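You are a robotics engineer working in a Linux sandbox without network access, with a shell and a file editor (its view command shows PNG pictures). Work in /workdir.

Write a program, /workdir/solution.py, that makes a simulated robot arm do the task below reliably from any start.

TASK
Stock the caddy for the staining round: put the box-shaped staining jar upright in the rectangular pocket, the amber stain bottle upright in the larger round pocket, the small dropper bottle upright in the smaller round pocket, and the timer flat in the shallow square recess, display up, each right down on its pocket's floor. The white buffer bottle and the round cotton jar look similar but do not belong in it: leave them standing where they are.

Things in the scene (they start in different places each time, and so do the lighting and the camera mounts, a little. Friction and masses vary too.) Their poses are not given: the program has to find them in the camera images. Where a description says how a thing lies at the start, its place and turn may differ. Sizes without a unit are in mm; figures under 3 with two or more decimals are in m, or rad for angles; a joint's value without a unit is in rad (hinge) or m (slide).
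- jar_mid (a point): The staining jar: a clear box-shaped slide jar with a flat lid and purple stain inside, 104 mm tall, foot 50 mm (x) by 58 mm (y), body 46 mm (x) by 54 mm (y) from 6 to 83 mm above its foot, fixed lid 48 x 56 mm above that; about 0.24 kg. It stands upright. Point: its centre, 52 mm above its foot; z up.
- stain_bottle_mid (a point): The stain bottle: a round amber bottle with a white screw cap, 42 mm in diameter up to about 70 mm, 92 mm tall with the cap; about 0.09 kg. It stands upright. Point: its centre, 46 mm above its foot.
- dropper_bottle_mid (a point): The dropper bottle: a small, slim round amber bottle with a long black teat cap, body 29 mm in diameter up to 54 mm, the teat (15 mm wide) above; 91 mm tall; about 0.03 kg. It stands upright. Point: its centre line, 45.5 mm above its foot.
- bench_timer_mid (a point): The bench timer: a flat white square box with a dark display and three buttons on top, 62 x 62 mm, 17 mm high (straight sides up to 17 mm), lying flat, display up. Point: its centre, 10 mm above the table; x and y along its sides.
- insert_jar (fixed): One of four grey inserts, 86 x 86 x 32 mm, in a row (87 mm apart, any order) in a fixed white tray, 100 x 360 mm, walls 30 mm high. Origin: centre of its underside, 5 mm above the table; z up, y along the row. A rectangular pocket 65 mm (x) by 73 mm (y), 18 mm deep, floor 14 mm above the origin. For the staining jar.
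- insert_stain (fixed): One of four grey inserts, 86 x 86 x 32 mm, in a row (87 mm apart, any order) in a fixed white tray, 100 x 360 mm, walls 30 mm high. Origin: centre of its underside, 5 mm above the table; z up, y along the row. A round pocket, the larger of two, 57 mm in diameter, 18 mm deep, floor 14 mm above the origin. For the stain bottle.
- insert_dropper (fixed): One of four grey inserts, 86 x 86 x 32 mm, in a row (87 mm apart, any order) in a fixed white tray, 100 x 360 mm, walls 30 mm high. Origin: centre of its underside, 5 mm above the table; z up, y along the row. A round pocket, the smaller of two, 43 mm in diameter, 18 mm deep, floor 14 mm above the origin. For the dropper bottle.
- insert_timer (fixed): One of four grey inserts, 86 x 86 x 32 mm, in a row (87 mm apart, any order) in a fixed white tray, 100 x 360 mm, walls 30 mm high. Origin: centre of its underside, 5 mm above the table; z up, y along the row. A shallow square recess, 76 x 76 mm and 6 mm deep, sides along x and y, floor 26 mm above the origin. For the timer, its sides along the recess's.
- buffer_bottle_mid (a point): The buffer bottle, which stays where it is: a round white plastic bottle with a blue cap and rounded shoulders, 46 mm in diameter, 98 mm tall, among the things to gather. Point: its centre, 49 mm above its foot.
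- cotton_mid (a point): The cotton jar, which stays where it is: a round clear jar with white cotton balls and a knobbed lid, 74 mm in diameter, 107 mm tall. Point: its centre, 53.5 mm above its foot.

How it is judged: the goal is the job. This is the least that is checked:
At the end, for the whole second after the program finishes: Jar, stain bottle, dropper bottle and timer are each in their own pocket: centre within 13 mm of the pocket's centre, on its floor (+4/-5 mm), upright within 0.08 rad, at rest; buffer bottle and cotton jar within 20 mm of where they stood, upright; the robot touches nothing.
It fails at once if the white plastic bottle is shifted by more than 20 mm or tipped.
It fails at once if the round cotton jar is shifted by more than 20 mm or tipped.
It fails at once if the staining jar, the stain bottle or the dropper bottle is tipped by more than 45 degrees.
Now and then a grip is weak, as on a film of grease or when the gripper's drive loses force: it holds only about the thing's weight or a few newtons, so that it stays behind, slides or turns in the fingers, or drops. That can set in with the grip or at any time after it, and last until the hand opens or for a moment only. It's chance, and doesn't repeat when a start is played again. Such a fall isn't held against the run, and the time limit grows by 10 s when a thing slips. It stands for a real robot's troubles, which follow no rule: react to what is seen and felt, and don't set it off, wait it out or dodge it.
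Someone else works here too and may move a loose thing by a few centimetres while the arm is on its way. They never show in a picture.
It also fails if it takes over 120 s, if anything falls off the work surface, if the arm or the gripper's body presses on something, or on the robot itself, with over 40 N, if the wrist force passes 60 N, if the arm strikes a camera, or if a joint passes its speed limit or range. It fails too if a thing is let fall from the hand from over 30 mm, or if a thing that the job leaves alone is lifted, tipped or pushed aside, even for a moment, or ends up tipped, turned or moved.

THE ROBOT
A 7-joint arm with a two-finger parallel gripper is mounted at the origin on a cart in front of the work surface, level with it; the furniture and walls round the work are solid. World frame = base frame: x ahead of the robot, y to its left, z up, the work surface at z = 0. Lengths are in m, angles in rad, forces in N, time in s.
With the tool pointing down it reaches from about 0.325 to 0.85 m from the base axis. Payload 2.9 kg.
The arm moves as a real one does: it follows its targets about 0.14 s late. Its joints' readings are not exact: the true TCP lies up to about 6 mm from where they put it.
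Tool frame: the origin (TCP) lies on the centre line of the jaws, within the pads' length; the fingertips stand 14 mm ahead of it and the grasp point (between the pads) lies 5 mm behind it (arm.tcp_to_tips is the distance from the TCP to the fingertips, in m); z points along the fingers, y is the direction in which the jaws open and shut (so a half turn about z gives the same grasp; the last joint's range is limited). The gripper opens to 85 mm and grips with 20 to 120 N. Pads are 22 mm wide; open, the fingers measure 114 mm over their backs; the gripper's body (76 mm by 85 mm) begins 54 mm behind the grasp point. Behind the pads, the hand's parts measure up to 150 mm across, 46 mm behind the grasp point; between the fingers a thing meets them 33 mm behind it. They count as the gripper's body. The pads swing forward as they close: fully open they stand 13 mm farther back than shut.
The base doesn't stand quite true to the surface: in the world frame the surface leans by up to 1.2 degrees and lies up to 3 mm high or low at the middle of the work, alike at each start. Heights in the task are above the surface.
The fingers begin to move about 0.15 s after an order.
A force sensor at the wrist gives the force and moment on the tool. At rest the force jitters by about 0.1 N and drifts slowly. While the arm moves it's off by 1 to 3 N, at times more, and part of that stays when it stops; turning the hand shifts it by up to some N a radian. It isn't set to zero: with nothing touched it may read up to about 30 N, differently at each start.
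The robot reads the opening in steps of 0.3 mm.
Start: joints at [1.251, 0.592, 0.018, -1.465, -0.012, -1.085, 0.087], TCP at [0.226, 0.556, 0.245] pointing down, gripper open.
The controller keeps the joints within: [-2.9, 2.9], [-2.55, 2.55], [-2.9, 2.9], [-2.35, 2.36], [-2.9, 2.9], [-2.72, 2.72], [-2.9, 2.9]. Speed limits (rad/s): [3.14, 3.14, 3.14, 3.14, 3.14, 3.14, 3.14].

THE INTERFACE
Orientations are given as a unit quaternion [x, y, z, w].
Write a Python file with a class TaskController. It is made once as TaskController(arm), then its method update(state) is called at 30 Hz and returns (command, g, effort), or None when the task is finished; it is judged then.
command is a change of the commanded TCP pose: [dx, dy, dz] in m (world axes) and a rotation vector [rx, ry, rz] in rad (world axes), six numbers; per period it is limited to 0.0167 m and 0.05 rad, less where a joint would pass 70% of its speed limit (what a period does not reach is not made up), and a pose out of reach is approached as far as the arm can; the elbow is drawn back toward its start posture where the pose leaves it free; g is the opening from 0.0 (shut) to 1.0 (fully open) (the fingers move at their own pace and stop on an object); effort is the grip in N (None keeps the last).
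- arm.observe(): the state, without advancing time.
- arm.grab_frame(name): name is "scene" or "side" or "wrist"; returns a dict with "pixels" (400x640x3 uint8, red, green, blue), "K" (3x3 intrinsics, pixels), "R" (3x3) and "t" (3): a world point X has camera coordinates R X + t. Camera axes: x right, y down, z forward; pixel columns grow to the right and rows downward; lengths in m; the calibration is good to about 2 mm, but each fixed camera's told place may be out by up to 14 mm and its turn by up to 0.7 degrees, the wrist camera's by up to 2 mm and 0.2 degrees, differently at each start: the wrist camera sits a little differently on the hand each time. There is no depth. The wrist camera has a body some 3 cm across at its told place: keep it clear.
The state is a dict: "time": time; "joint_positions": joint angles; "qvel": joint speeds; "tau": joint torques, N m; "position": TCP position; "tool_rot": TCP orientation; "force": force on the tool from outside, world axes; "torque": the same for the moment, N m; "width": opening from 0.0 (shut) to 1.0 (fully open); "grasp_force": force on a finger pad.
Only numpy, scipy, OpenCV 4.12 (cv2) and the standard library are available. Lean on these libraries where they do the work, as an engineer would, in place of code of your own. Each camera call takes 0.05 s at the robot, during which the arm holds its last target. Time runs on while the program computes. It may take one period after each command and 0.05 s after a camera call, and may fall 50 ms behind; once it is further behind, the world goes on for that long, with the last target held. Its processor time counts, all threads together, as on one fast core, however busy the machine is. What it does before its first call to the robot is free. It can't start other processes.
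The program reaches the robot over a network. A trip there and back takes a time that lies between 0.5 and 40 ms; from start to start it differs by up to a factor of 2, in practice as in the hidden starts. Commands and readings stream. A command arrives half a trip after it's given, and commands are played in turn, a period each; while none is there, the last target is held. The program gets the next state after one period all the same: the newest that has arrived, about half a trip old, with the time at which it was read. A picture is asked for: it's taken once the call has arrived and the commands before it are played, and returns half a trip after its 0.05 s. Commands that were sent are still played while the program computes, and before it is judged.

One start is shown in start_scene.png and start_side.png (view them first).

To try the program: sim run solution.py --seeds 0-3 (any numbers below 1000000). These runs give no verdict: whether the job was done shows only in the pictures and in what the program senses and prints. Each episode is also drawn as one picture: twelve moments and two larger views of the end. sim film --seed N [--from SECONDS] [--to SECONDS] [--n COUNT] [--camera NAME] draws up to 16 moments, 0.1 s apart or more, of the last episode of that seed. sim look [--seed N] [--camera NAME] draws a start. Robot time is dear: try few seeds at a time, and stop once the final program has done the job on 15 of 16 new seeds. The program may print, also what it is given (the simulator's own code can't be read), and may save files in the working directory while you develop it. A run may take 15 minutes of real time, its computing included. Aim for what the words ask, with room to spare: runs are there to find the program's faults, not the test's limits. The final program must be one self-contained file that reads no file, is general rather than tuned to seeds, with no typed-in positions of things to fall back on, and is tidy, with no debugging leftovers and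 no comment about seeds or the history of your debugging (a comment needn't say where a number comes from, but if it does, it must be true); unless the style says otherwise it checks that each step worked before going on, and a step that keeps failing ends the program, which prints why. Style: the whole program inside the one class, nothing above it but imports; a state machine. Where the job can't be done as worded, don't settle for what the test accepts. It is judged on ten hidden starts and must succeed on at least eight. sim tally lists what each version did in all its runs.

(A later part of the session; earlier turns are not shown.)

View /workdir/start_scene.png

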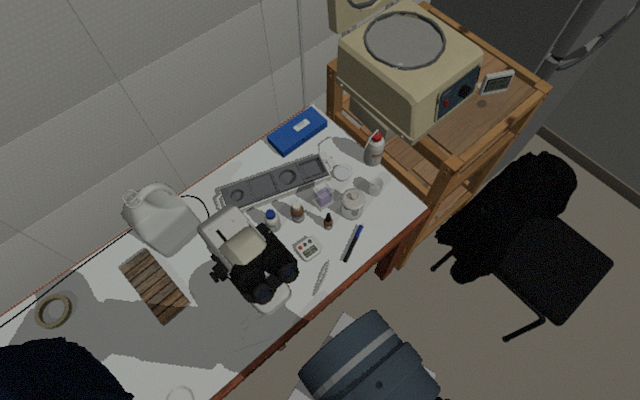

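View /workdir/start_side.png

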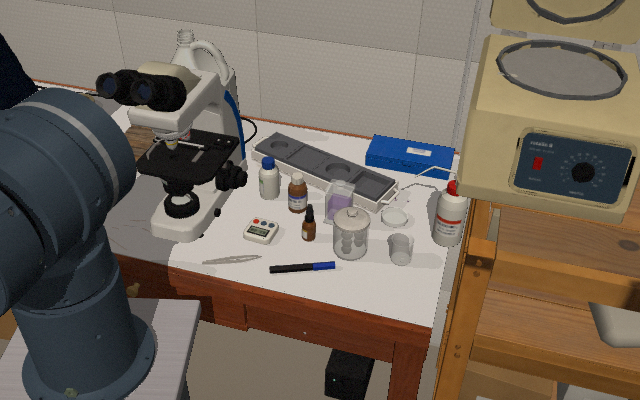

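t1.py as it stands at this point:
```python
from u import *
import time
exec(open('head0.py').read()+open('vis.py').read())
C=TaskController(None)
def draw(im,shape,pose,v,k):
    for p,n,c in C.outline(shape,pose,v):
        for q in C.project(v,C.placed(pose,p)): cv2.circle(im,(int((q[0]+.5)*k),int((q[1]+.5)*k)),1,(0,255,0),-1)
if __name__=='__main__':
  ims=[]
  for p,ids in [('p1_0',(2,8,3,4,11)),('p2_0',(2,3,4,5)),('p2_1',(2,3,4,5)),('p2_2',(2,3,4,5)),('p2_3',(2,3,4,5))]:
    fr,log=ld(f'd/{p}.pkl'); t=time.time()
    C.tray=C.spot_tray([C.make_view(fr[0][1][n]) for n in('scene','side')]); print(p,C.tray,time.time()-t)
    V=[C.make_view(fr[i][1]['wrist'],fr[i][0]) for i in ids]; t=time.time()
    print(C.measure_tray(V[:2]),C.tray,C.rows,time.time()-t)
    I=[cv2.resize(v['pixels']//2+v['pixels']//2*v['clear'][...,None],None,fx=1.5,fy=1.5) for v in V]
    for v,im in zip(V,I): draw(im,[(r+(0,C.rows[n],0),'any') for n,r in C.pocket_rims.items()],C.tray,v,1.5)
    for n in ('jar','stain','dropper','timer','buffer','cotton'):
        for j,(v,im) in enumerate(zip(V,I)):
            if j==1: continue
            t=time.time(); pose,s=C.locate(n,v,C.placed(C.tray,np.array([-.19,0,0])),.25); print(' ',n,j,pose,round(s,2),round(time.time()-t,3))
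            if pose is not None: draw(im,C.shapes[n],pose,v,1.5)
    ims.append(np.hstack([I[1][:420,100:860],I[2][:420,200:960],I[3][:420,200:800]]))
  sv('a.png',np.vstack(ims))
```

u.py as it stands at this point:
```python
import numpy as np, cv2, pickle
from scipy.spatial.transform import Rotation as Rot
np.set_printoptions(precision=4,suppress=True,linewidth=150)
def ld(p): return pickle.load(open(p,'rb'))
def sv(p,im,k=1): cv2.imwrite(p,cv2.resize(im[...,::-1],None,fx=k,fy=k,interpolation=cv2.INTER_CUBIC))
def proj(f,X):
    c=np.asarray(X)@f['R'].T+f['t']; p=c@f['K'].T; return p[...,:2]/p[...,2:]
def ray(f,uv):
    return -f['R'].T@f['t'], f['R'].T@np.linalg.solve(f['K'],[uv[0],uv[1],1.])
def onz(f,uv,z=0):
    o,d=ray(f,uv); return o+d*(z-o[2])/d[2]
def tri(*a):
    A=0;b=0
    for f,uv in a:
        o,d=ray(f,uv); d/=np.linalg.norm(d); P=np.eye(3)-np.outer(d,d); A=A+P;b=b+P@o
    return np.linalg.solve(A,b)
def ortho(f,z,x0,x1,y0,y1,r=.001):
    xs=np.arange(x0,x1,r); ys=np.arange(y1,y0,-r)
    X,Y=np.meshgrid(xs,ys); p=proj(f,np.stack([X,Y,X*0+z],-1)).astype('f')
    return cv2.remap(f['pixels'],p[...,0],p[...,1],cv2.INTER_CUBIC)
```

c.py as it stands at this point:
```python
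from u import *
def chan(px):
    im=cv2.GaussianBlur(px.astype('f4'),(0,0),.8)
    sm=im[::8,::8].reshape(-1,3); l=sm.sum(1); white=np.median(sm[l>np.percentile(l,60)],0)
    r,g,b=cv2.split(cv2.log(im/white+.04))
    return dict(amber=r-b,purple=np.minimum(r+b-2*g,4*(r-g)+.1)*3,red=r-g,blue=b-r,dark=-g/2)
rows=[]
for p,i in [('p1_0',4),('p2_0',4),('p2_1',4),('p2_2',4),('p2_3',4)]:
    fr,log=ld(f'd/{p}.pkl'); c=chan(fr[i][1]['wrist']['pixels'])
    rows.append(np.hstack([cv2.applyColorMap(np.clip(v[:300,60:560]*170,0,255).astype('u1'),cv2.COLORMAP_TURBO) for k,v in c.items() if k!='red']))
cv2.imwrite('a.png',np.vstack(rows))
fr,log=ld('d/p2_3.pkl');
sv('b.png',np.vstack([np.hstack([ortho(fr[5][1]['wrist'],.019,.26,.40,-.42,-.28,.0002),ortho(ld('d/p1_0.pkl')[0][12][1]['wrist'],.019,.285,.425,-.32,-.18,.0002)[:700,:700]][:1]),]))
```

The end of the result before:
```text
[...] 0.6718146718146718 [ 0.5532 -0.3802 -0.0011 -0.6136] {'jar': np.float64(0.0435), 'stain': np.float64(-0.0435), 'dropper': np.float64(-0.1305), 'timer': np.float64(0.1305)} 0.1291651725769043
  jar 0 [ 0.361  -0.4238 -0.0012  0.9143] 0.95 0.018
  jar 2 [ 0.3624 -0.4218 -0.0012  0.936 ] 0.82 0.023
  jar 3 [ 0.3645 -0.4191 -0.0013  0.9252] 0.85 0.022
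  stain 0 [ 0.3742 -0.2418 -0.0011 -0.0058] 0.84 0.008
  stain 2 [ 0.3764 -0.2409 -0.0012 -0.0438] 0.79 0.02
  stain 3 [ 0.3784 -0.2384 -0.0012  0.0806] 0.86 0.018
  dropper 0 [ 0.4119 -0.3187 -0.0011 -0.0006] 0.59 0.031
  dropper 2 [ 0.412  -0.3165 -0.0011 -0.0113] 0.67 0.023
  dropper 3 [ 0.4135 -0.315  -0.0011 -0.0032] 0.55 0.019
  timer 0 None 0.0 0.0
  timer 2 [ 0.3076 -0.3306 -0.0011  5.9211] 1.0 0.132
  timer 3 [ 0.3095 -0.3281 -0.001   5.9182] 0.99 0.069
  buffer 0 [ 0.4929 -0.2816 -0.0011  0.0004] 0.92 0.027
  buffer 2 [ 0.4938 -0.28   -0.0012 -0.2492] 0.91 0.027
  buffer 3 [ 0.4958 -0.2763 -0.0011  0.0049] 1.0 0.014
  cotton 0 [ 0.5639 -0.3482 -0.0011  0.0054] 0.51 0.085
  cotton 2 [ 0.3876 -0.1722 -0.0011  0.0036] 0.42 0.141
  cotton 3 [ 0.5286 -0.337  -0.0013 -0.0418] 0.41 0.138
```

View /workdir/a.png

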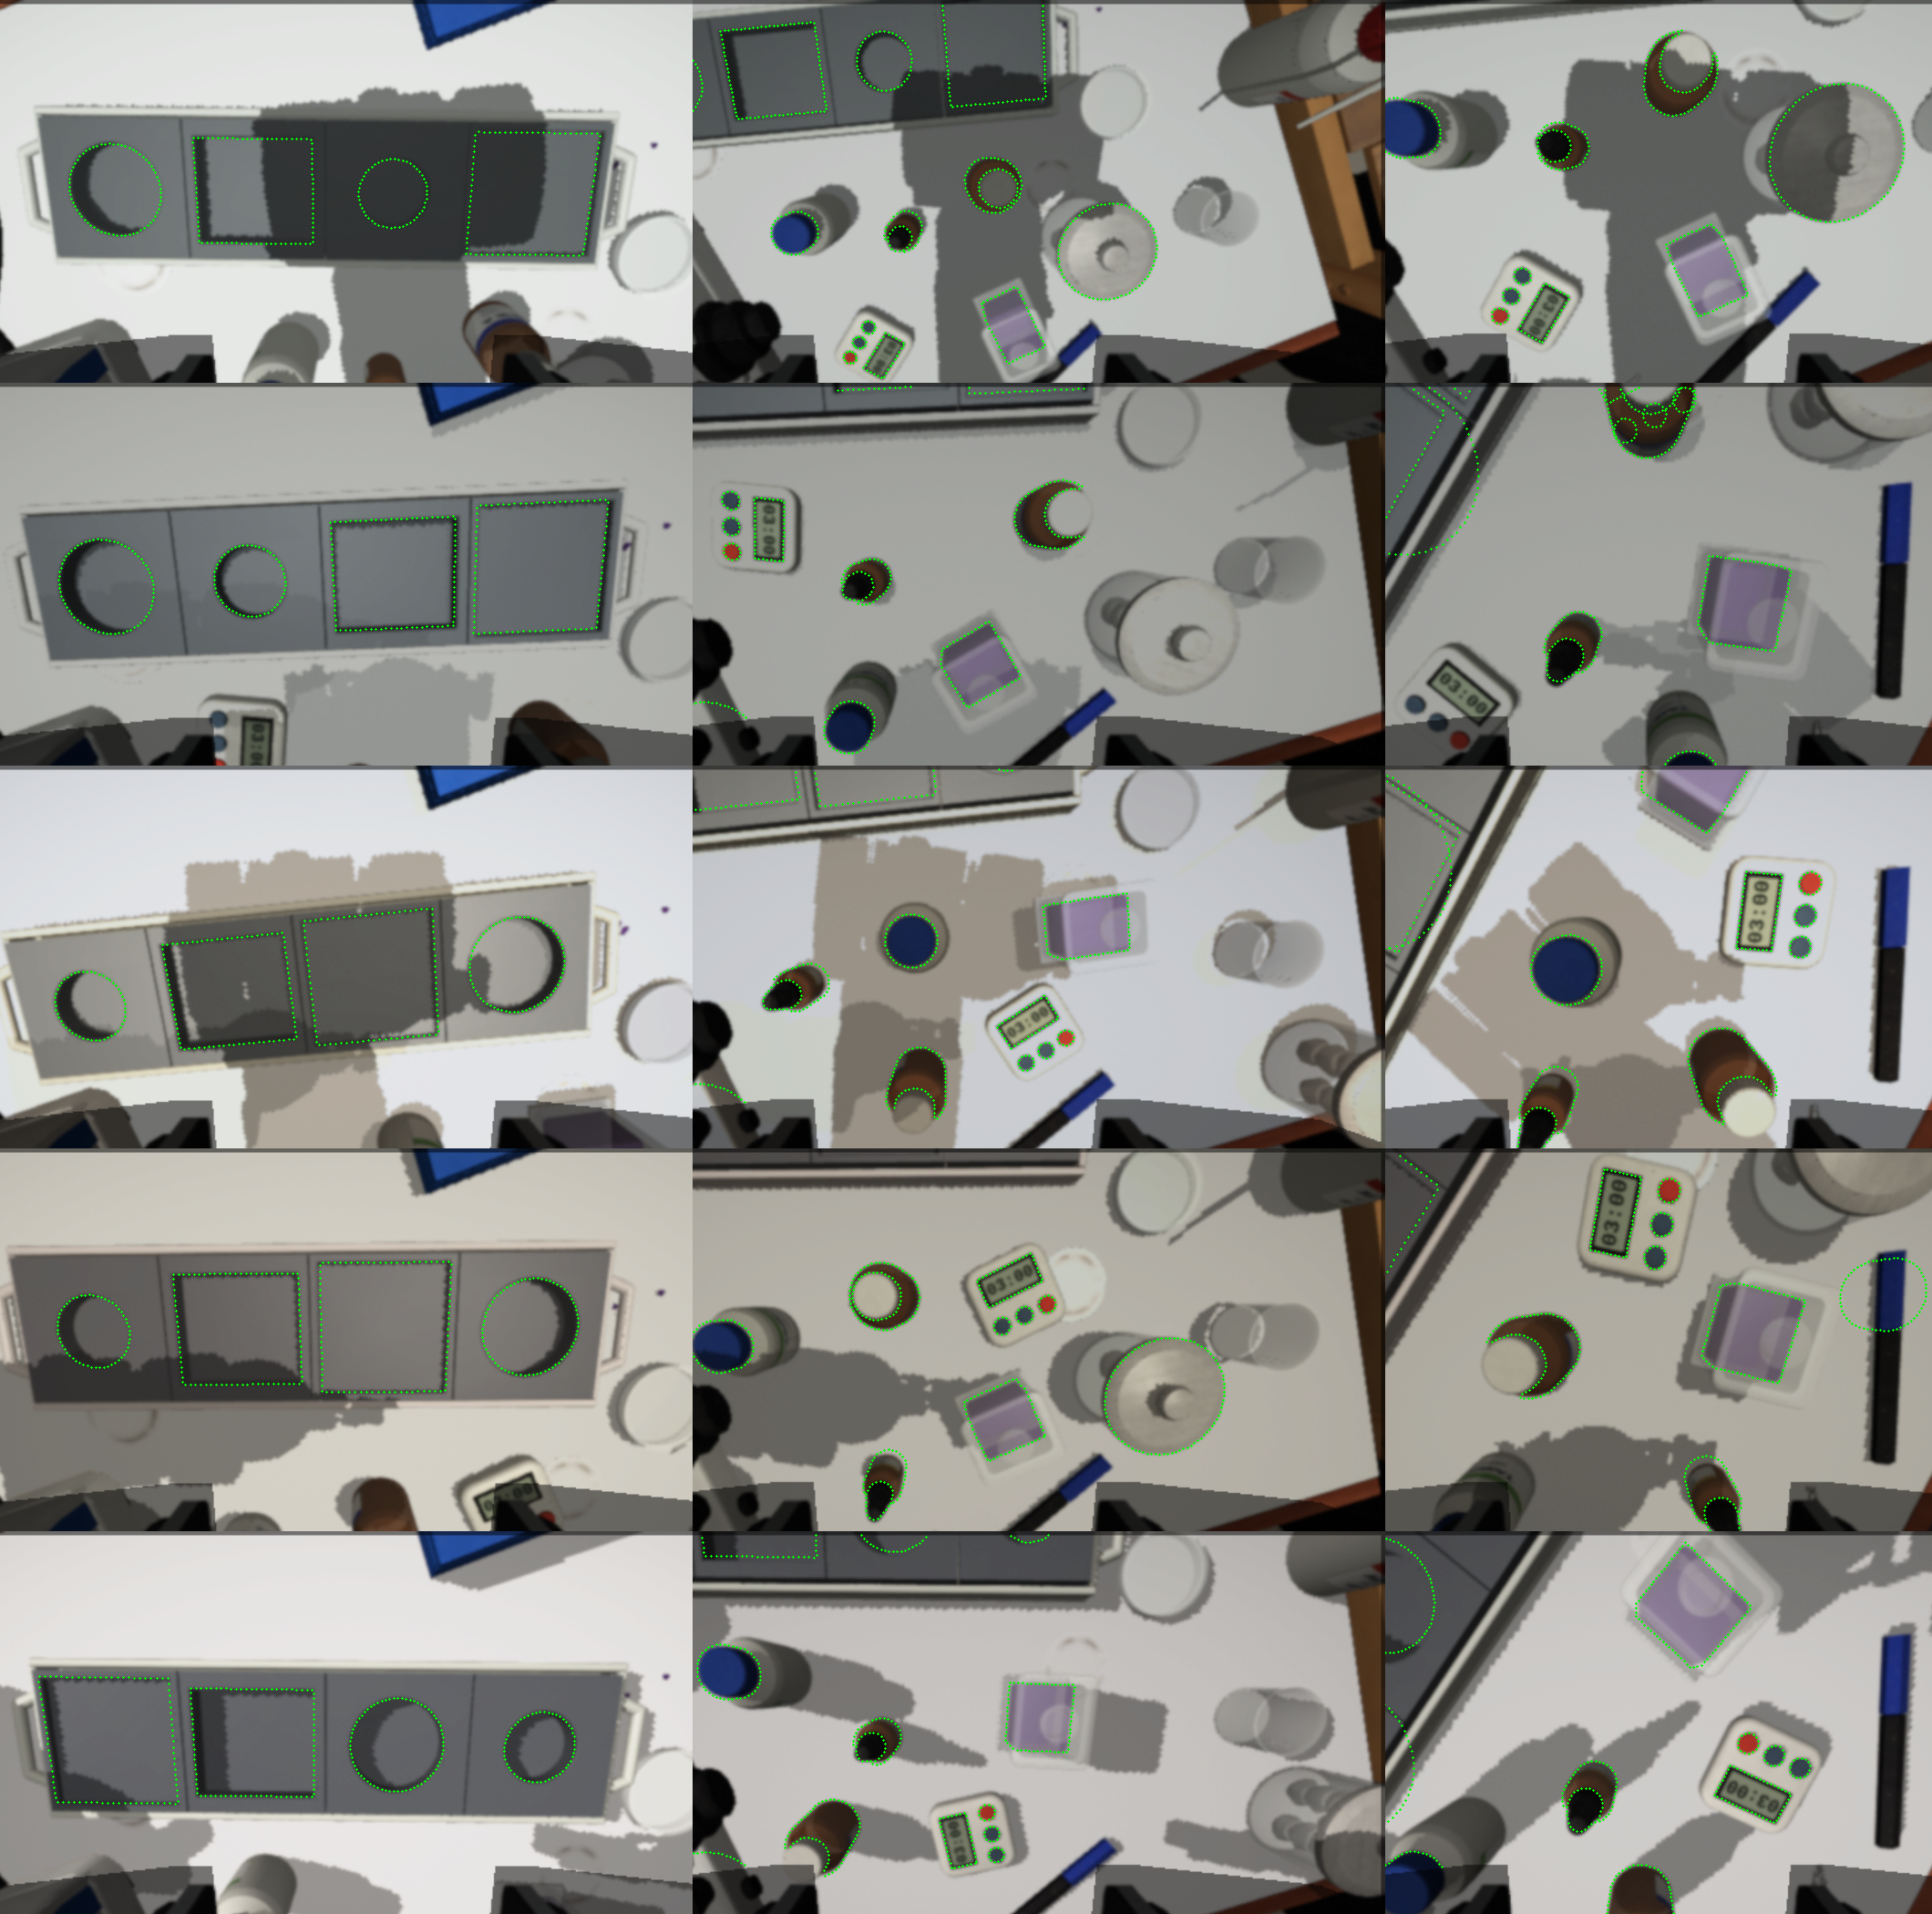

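```bash
cd /workdir; cat > cal.py <<'E'
from t1 import *
from scipy.optimize import minimize
L,B=C.lathe,C.block
M={'jar':(lambda d:[(B(d[0],d[1],d[2],d[3]),'purple')],[36,44,8,58]),
'stain':(lambda d:[(L((d[0],d[1]),(d[0],92)),'unamber'),(L((d[5],1),(d[5],d[2]),(d[3],d[4])),'amber')],[13.5,77,62,18,70,21]),
'dropper':(lambda d:[(L((d[0],d[1]),(d[0],d[2]),(d[3],d[4])),'dark'),(L((d[8],1),(d[8],d[5]),(d[6],d[7])),'amber')],[9,58,68,5,90,47,12,54,14.5]),
'buffer':(lambda d:[(L((d[0],d[1]),(d[0],98)),'blue')],[15,82]),
'cotton':(lambda d:[(L((d[0],d[1])),'any')],[37,88]),
'timer':(lambda d:[(L((d[0],20),at=(d[1],-16)),'amber'),(L((d[0],20),at=(0,-16)),'dark'),(L((d[0],20),at=(-d[1],-16)),'dark'),(B(d[2],d[3],19,at=(0,d[4])),'dark')],[6.2,18,43,21,11])}
def smooth(shape,pose,v):
    t=0;k=0
    for p,n,c in C.outline(shape,pose,v):
        uv=C.project(v,C.placed(pose,p))[None]
        a=np.linalg.norm(C.sample(v['rgb'],uv-n)-C.sample(v['rgb'],uv+n),axis=2)
        b=np.linalg.norm(C.sample(v['rgb'],uv-3*n)-C.sample(v['rgb'],uv+3*n),axis=2)
        t+=(C.edge_strength(v,c,uv,n)*a/(b+.05)).sum();k+=len(p)
    return t/max(k,1)
def calib(n,obs):
    f,d=M[n]; d=np.array(d,float)
    for it in range(4):
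        obs=[(v,C.fit(f(d),p,[v])[0]) for v,p in obs]
        d0=d.copy()
        d=minimize(lambda d:-np.mean([smooth(f(d),p,v) for v,p in obs])+1e-4*((d-d0)**2).sum(),d,method='Nelder-Mead',options=dict(maxfev=150,initial_simplex=np.vstack([d,d+np.eye(len(d))*1.5]))).x
    print(n,d,np.round([C.fit(f(d),p,[v])[1] for v,p in obs],2))
if __name__=='__main__':
  D=[]
  for p,ids in [('p1_0',(4,5,6,12,11)),('p2_0',(4,5)),('p2_1',(4,5)),('p2_2',(4,5)),('p2_3',(4,5))]:
    fr,log=ld(f'd/{p}.pkl'); D.append([C.make_view(fr[i][1]['wrist'],fr[i][0]) for i in ids])
  for n in M:
    p,s=C.locate(n,D[0][0],np.array([.38,-.38,-.002]),.17); print(n,C.fit(C.shapes[n],p,D[0][:3],.01))
    obs=[]
    for v in sum(D,[]):
        p,s=C.locate(n,v,np.array([.38,-.38,-.002]),.17)
        if s>.55: obs.append((v,p))
    calib(n,obs)
E
OMP_NUM_THREADS=1 python3 cal.py
cat > t2.py <<'E'
from t1 import *
ims=[]
for p,ids in [('p1_0',(1,2,3)),('p2_0',(1,2,4)),('p2_1',(1,2,4)),('p2_2',(1,2,4)),('p2_3',(1,2,4))]:
    fr,log=ld(f'd/{p}.pkl'); V=[C.make_view(fr[i][1]['wrist'],fr[i][0]) for i in ids]+[C.make_view(fr[0][1]['side'])]
    x,y=np.meshgrid(np.arange(.15,.75,.003),np.arange(0,-.7,-.003))
    row=[]
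    for use in ([0,1],[0,1,2],[0,1,3]):
      H=np.zeros_like(x)
      for z in np.arange(.12,.2,.01):
        occ=np.ones(x.shape,bool)
        for k in use:
            v=V[k]; uv=C.project(v,np.dstack([x,y,x*0+z]))
            c=C.sample(v['clear'],uv)>0; d=(C.sample(v['dark'],uv)>1.3)|(C.sample(v['blue'],uv)>.6)
            occ&=(d&c) if k in(0,3) else d|~c
        H[occ]=z
      row.append(cv2.applyColorMap((np.clip(H-.1,0,1)*2500).astype('u1'),cv2.COLORMAP_TURBO)[...,::-1])
    row.append(ortho(V[0],.16,.15,.75,-.7,0,.003)[:row[0].shape[0],:row[0].shape[1]])
    ims.append(np.vstack(row))
sv('a.png',np.hstack(ims),1.8)
E
python3 t2.py
```

View /workdir/a.png

```text
jar (array([ 0.3026, -0.3619,  0.0001,  1.3175]), np.float64(0.6532663316582915))
jar [35.1558 43.393  11.3437 57.3786] [0.92 0.99 0.98 1.   0.96 0.88 0.95 0.98 0.8  0.97 0.97 0.85 0.96]
stain (array([ 0.412 , -0.4254,  0.0012,  0.1568]), np.float64(0.5666666666666667))
stain [13.1498 75.6367 59.9211 16.6449 74.2763 20.7851] [1.   0.9  0.83 0.91 0.9  0.74 0.55 0.86 0.88 0.89 0.87 0.92 0.87]
dropper (array([ 0.4289, -0.3408, -0.0034, -0.0213]), np.float64(0.56353591160221))
dropper [ 8.8982 57.3311 66.3085  5.279  93.2718 46.2859 10.9967 57.2409 13.7625] [0.75 0.86 0.59 0.79 0.8  0.67 0.65 0.71 0.65 0.82]
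buffer (array([ 0.4827, -0.2899, -0.001 , -0.329 ]), np.float64(0.5714285714285714))
buffer [14.1534 82.4348] [1.   0.98 0.98 0.98 0.98 1.   1.   1.   0.96 1.   1.   0.95]
cotton (array([ 0.3227, -0.4584,  0.0008, -0.0206]), np.float64(0.6518518518518519))
cotton [37.4629 87.8786] [0.92 0.99 0.85 0.88 0.73]
timer (array([ 0.3603, -0.2442,  0.0009,  1.8932]), np.float64(0.9473684210526315))
timer [ 6.3401 18.0814 43.7159 21.6267 11.0721] [1. 1. 1. 1. 1. 1. 1. 1. 1. 1. 1.]
```

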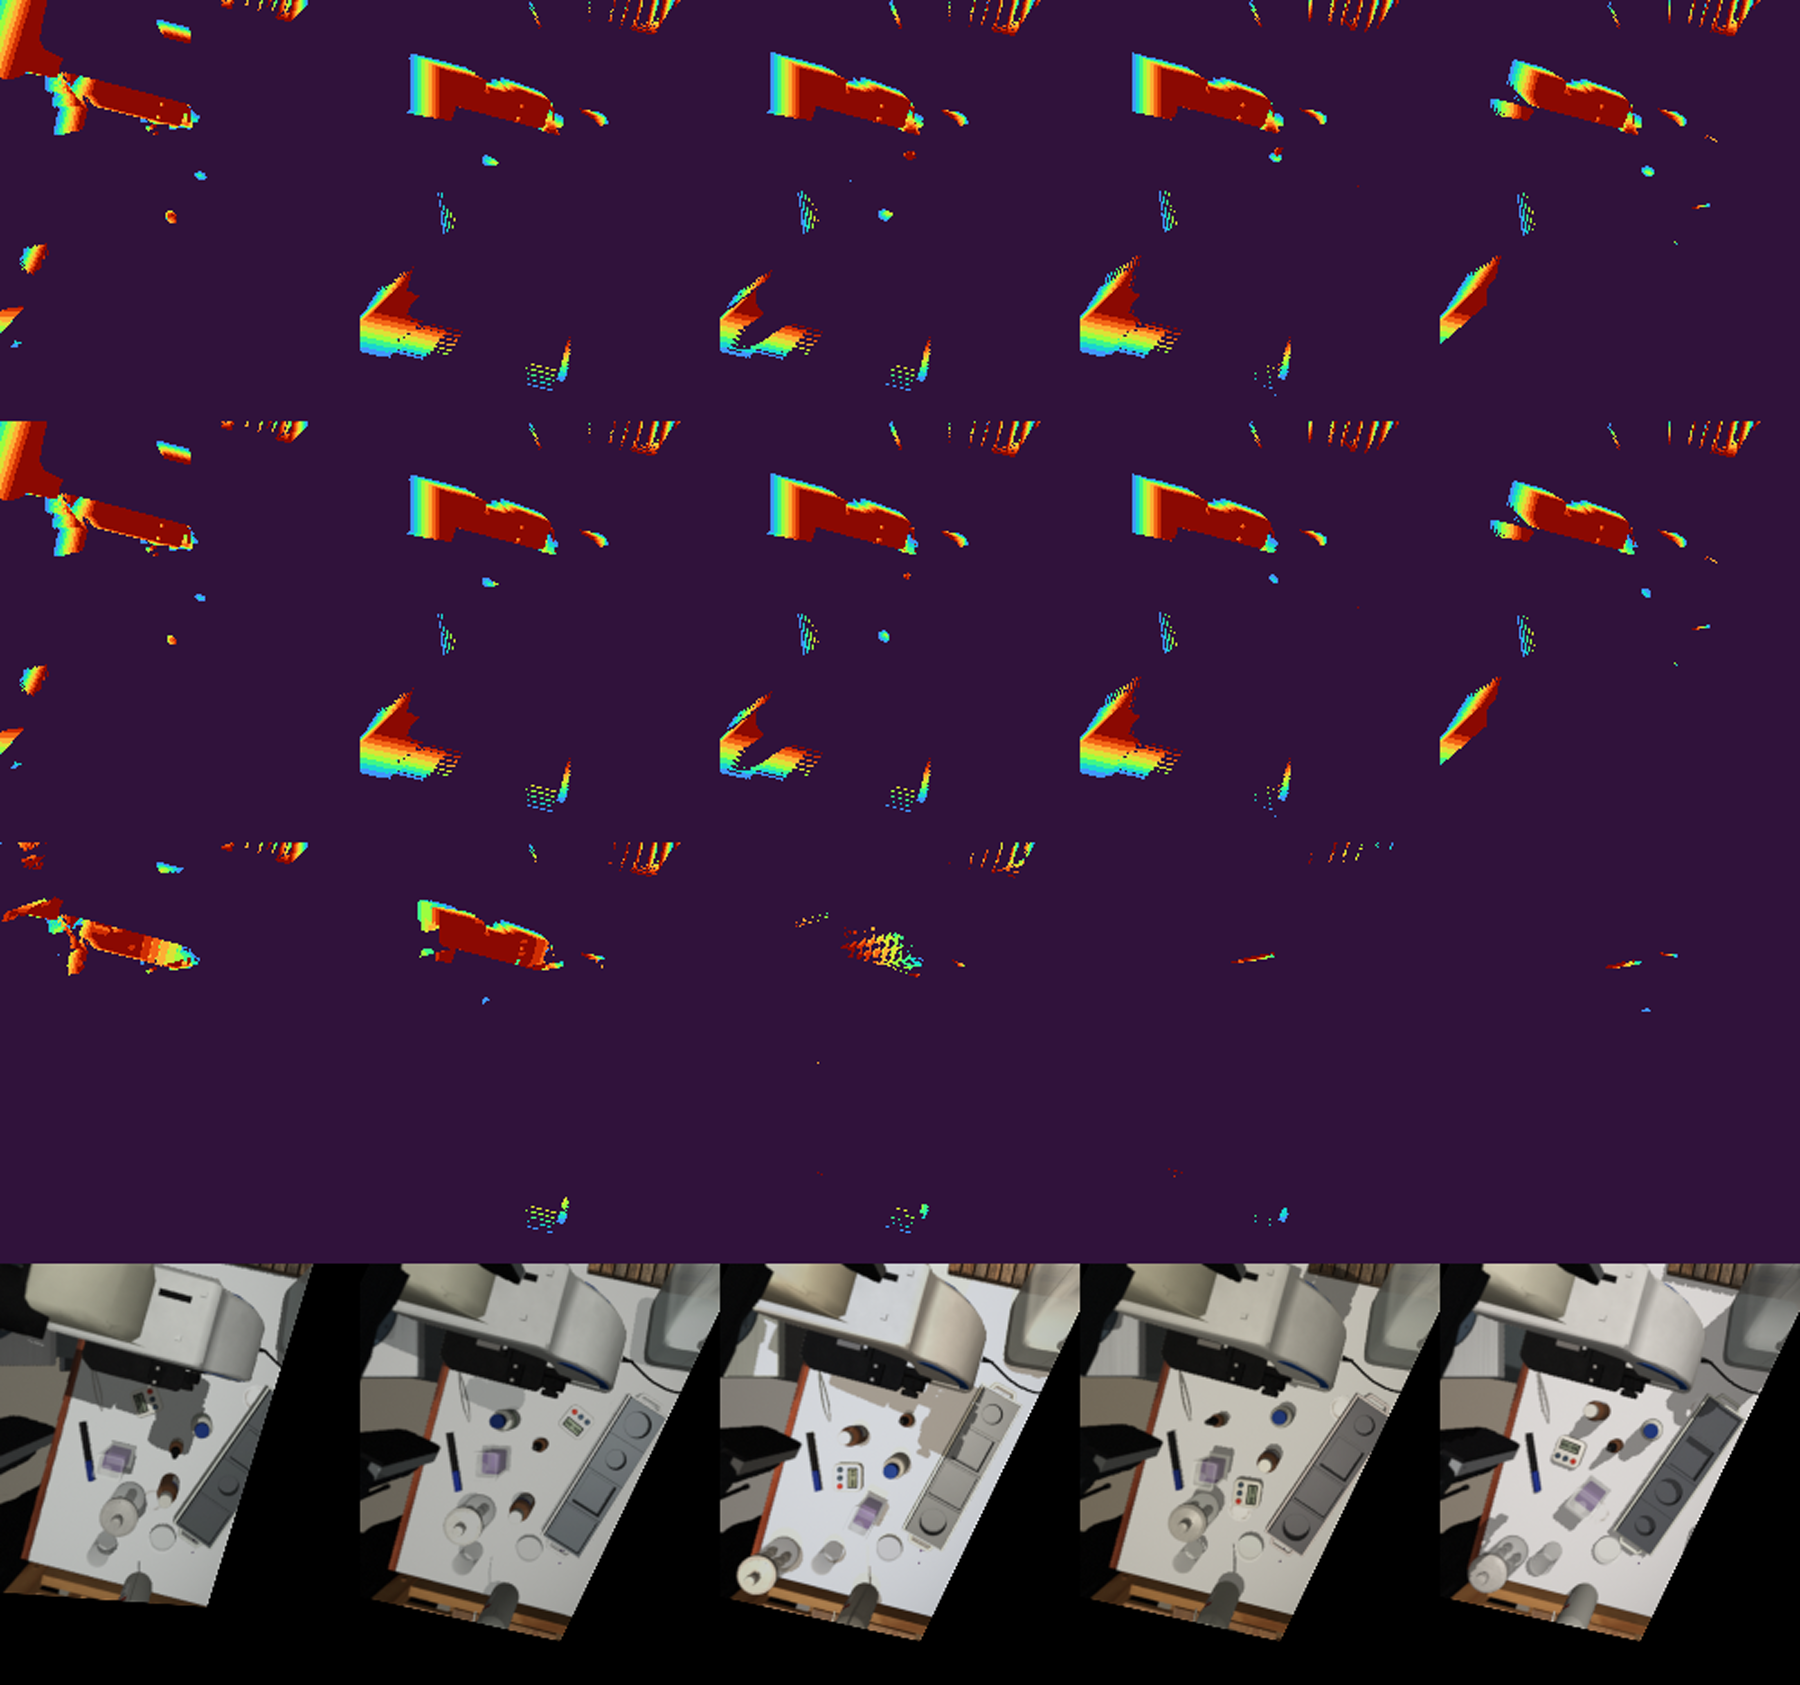

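```bash
cd /workdir; cat > t2.py <<'E'
from t1 import *
def stage(v,centre):
    cell=.002
    x,y=np.meshgrid(*[np.arange(-.32,.32,cell)+c for c in centre[:2]])
    uv=C.project(v,np.dstack([x,y,x*0+.16]))
    m=((C.sample(v['dark'],uv)>1.3)&(C.sample(v['amber'],uv)<.4)&(C.sample(v['clear'],uv)>0)).astype('u1')
    m=cv2.morphologyEx(m,cv2.MORPH_CLOSE,np.ones((3,3)))
    m=cv2.morphologyEx(m,cv2.MORPH_OPEN,cv2.getStructuringElement(cv2.MORPH_ELLIPSE,(13,13)))
    for c in cv2.findContours(m,cv2.RETR_EXTERNAL,cv2.CHAIN_APPROX_NONE)[0]:
        P=(c[:,0]*cell+centre[:2]-.32).astype('f'); print('  ',np.round(np.hstack(cv2.minAreaRect(P)),3))
    return m
ims=[]
for p in ['p1_0','p2_0','p2_1','p2_2','p2_3']:
    fr,log=ld(f'd/{p}.pkl'); v=C.make_view(fr[1][1]['wrist'],fr[1][0]); print(p)
    ims.append(stage(v,np.array([.42,-.3]))[::-1]*255)
cv2.imwrite('b.png',np.hstack(ims))
# microscope frame
o=np.array([.445,-.208]);a=-.28;U=np.array([np.cos(a),np.sin(a)]);N=np.array([np.sin(a),-np.cos(a)])
u,n=np.meshgrid(np.arange(-.2,.14,.0005),np.arange(-.09,.05,.0005))
rows=[]
fr,log=ld('d/p1_0.pkl')
for i,z in [(1,.16),(1,.28),(1,.06),(3,.06),(5,.06),(12,.06),(3,.0),(9,.0),(5,0),(3,.16),(5,.16),(12,.15)]:
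    f=fr[i][1]['wrist'];X=o+u[...,None]*U+n[...,None]*N
    im=(255*(C.sample(f['pixels'],proj(f,np.dstack([X,u*0+z])))/255)**.5).astype('u1')
    im[::40,::4]=(255,0,0);im[::4,::40]=(255,0,0);im[180,::2]=(0,255,0);im[::2,400]=(0,255,0)
    cv2.putText(im,f'{i} z={z}',(5,270),0,.7,(255,255,0),2);rows.append(im)
sv('a.png',np.vstack([np.hstack(rows[i:i+3]) for i in range(0,12,3)]))
E
python3 t2.py
```

View /workdir/a.png

View /workdir/b.png

```text
p1_0
   [ 0.181 -0.052  0.14   0.09  90.   ]
   [ 0.261 -0.139  0.03   0.038  0.   ]
   [ 0.382 -0.174  0.044  0.199 75.155]
   [ 0.173 -0.504  0.027  0.024 45.   ]
p2_0
   [ 0.372 -0.16   0.082  0.245 81.384]
   [ 0.174 -0.529  0.055  0.03  45.   ]
p2_1
   [ 0.371 -0.167  0.078  0.247 75.964]
   [ 0.164 -0.538  0.028  0.027 45.   ]
p2_2
   [ 0.375 -0.159  0.08   0.241 81.298]
   [ 0.175 -0.527  0.059  0.028 45.   ]
p2_3
   [ 0.387 -0.168  0.06   0.213 73.856]
   [ 0.172 -0.53   0.052  0.028 45.   ]
```

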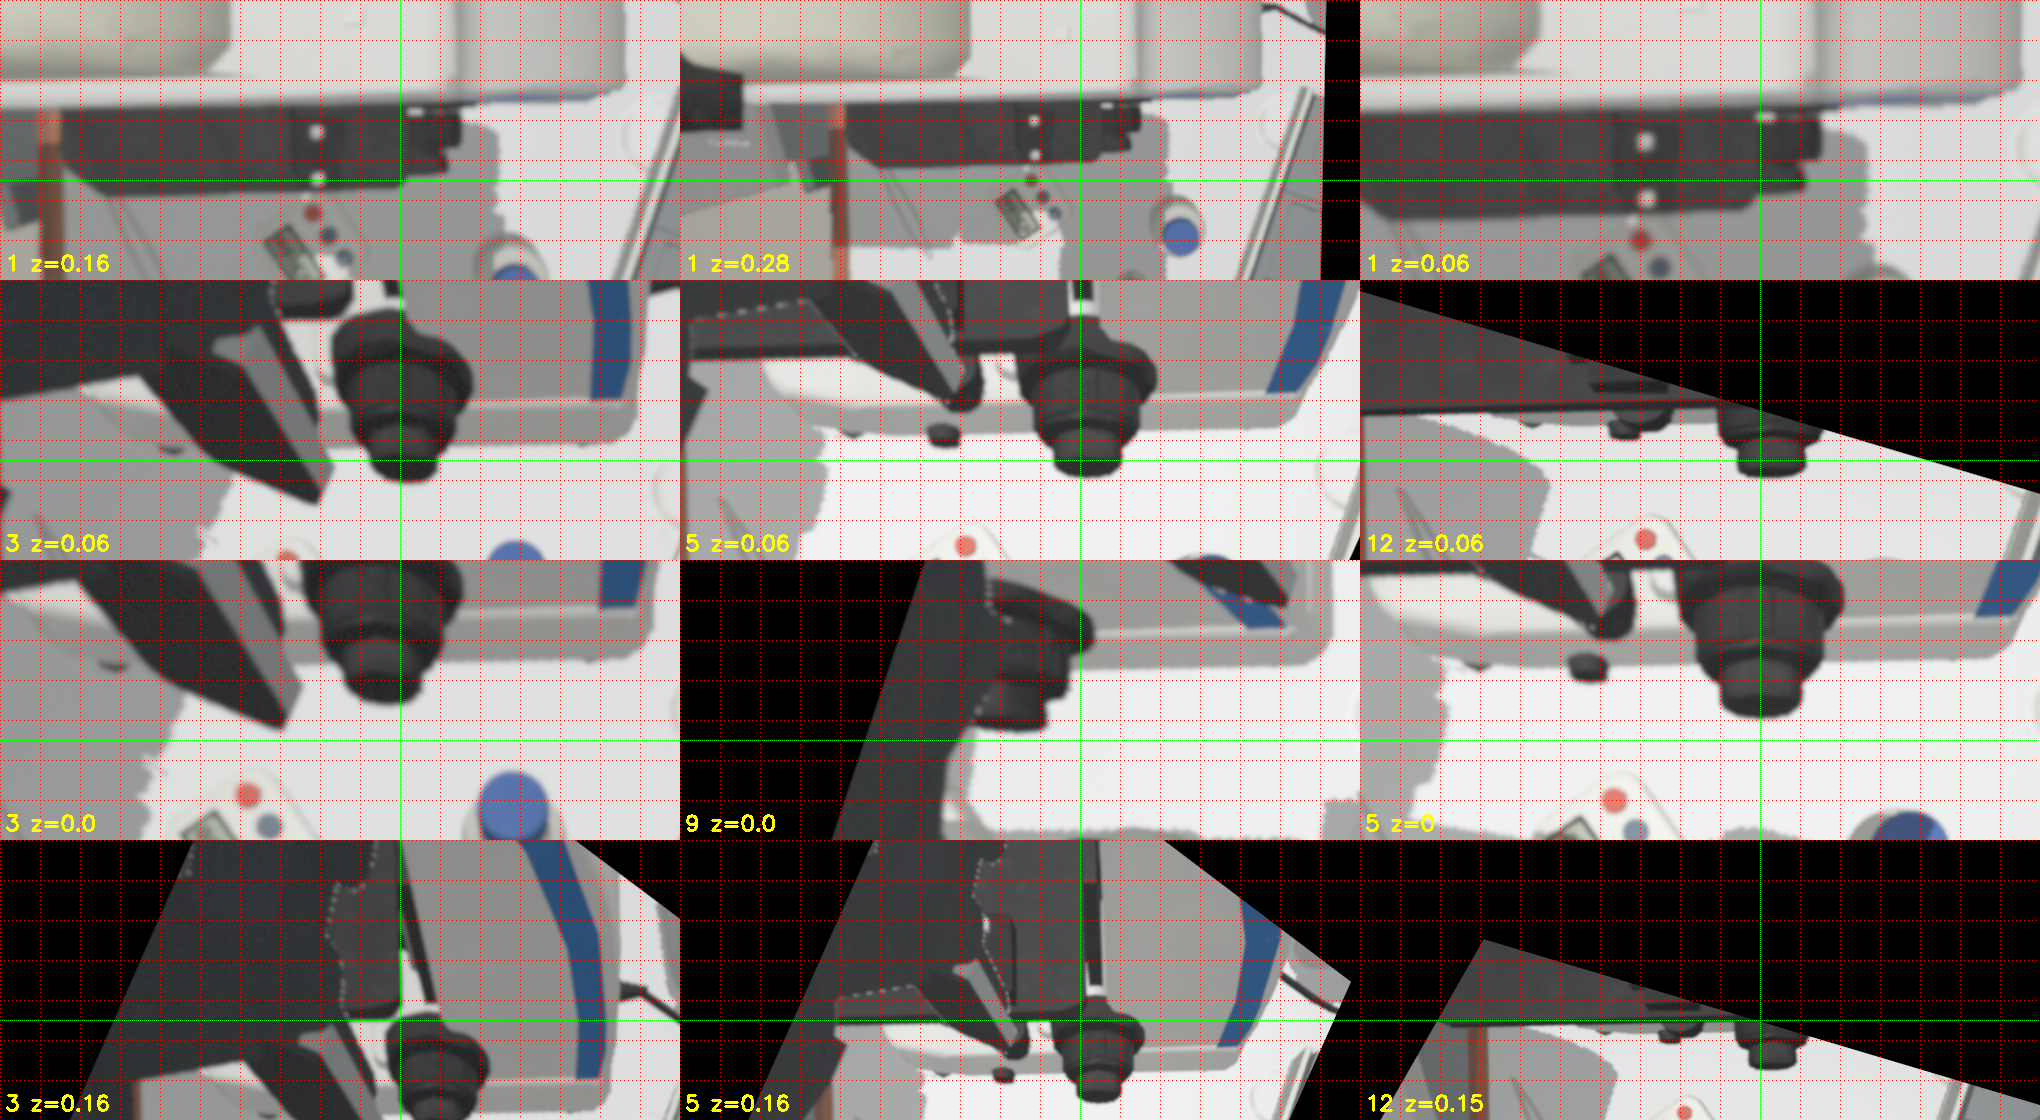

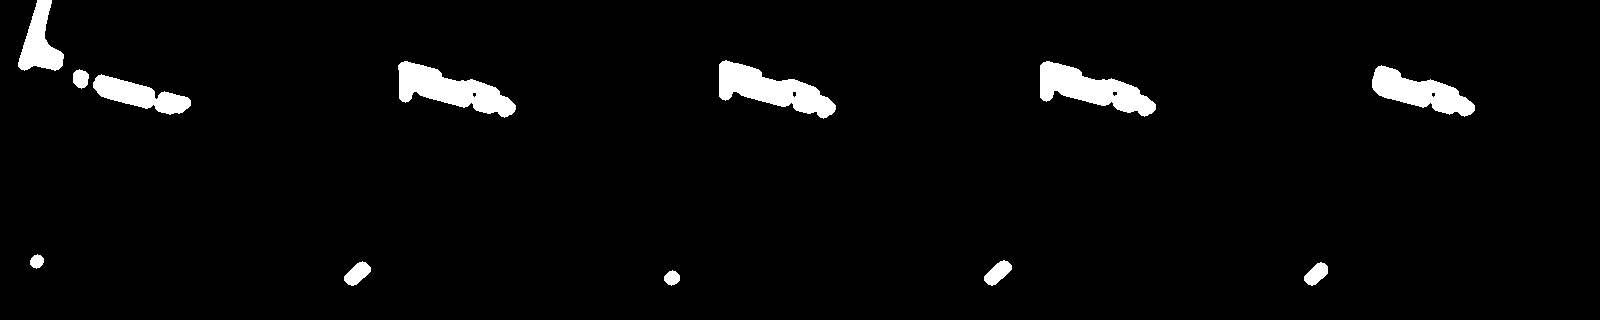

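```bash
cd /workdir; python3 -c "
from u import *
fr,log=ld('d/p1_0.pkl'); f=lambda i:fr[i][1]['wrist']
print('tip',tri((f(3),(478,78)),(f(6),(457,65)),(f(7),(517,193))))
print('cap',tri((f(2),(520,55)),(f(3),(635,25))))
print('petri',tri((f(3),(441,73)),(f(6),(378,60)),(f(7),(442,181))))
print('beaker rim',tri((f(3),(522,160)),(f(4),(580,83)),(f(6),(478,161))))
I=[ld(f'd/{p}.pkl')[0] for p in ('p1_0','p2_0','p2_1','p2_2','p2_3')]
sv('a.png',np.vstack([np.hstack([x[2][1]['wrist']['pixels'][0:220,380:640] for x in I]),np.hstack([x[0][1]['side']['pixels'][100:320,280:540] for x in I])]),1.6)
"
```

View /workdir/a.png

```text
tip [ 0.3522 -0.5935  0.0148]
cap [ 0.3325 -0.676   0.1005]
petri [ 0.3946 -0.5502  0.0068]
beaker rim [ 0.2742 -0.5519  0.0614]
```

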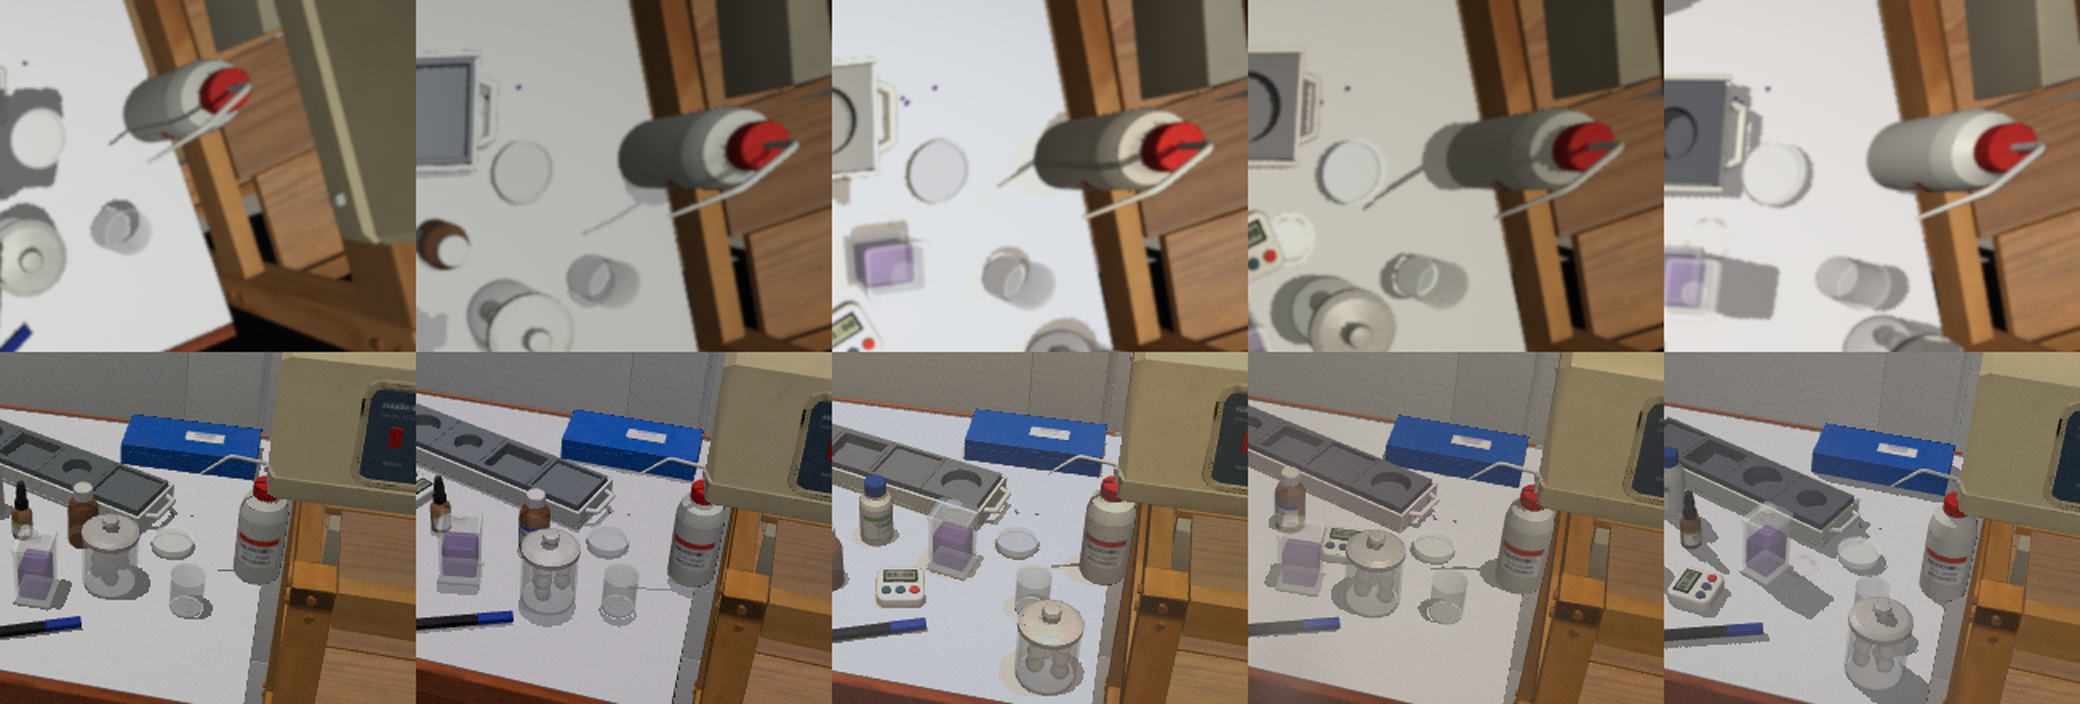

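```bash
cd /workdir; python3 -c "
from u import *
for p,a,b,c,d in [('p2_0',(672-416,215),(643-416,475),(752-416,145),(703-416,487)),('p2_1',(1086-832,216),(1051-832,472),(1170-832,145),(1110-832,487)),('p2_3',(1918-1664,216),(1890-1664,487),(2000-1664,153),(1952-1664,502))]:
  fr=ld(f'd/{p}.pkl')[0]
  for a,b in ((a,b),(c,d)): print(tri((fr[2][1]['wrist'],(380+a[0]/1.6,a[1]/1.6)),(fr[0][1]['side'],(280+b[0]/1.6,100+(b[1]-352)/1.6))))
"
```

```text
[ 0.345  -0.5686  0.1757]
[ 0.3493 -0.6449  0.1554]
[ 0.3399 -0.5826  0.1637]
[ 0.342  -0.6616  0.1387]
[ 0.3469 -0.5616  0.1795]
[ 0.3463 -0.6371  0.1601]
```

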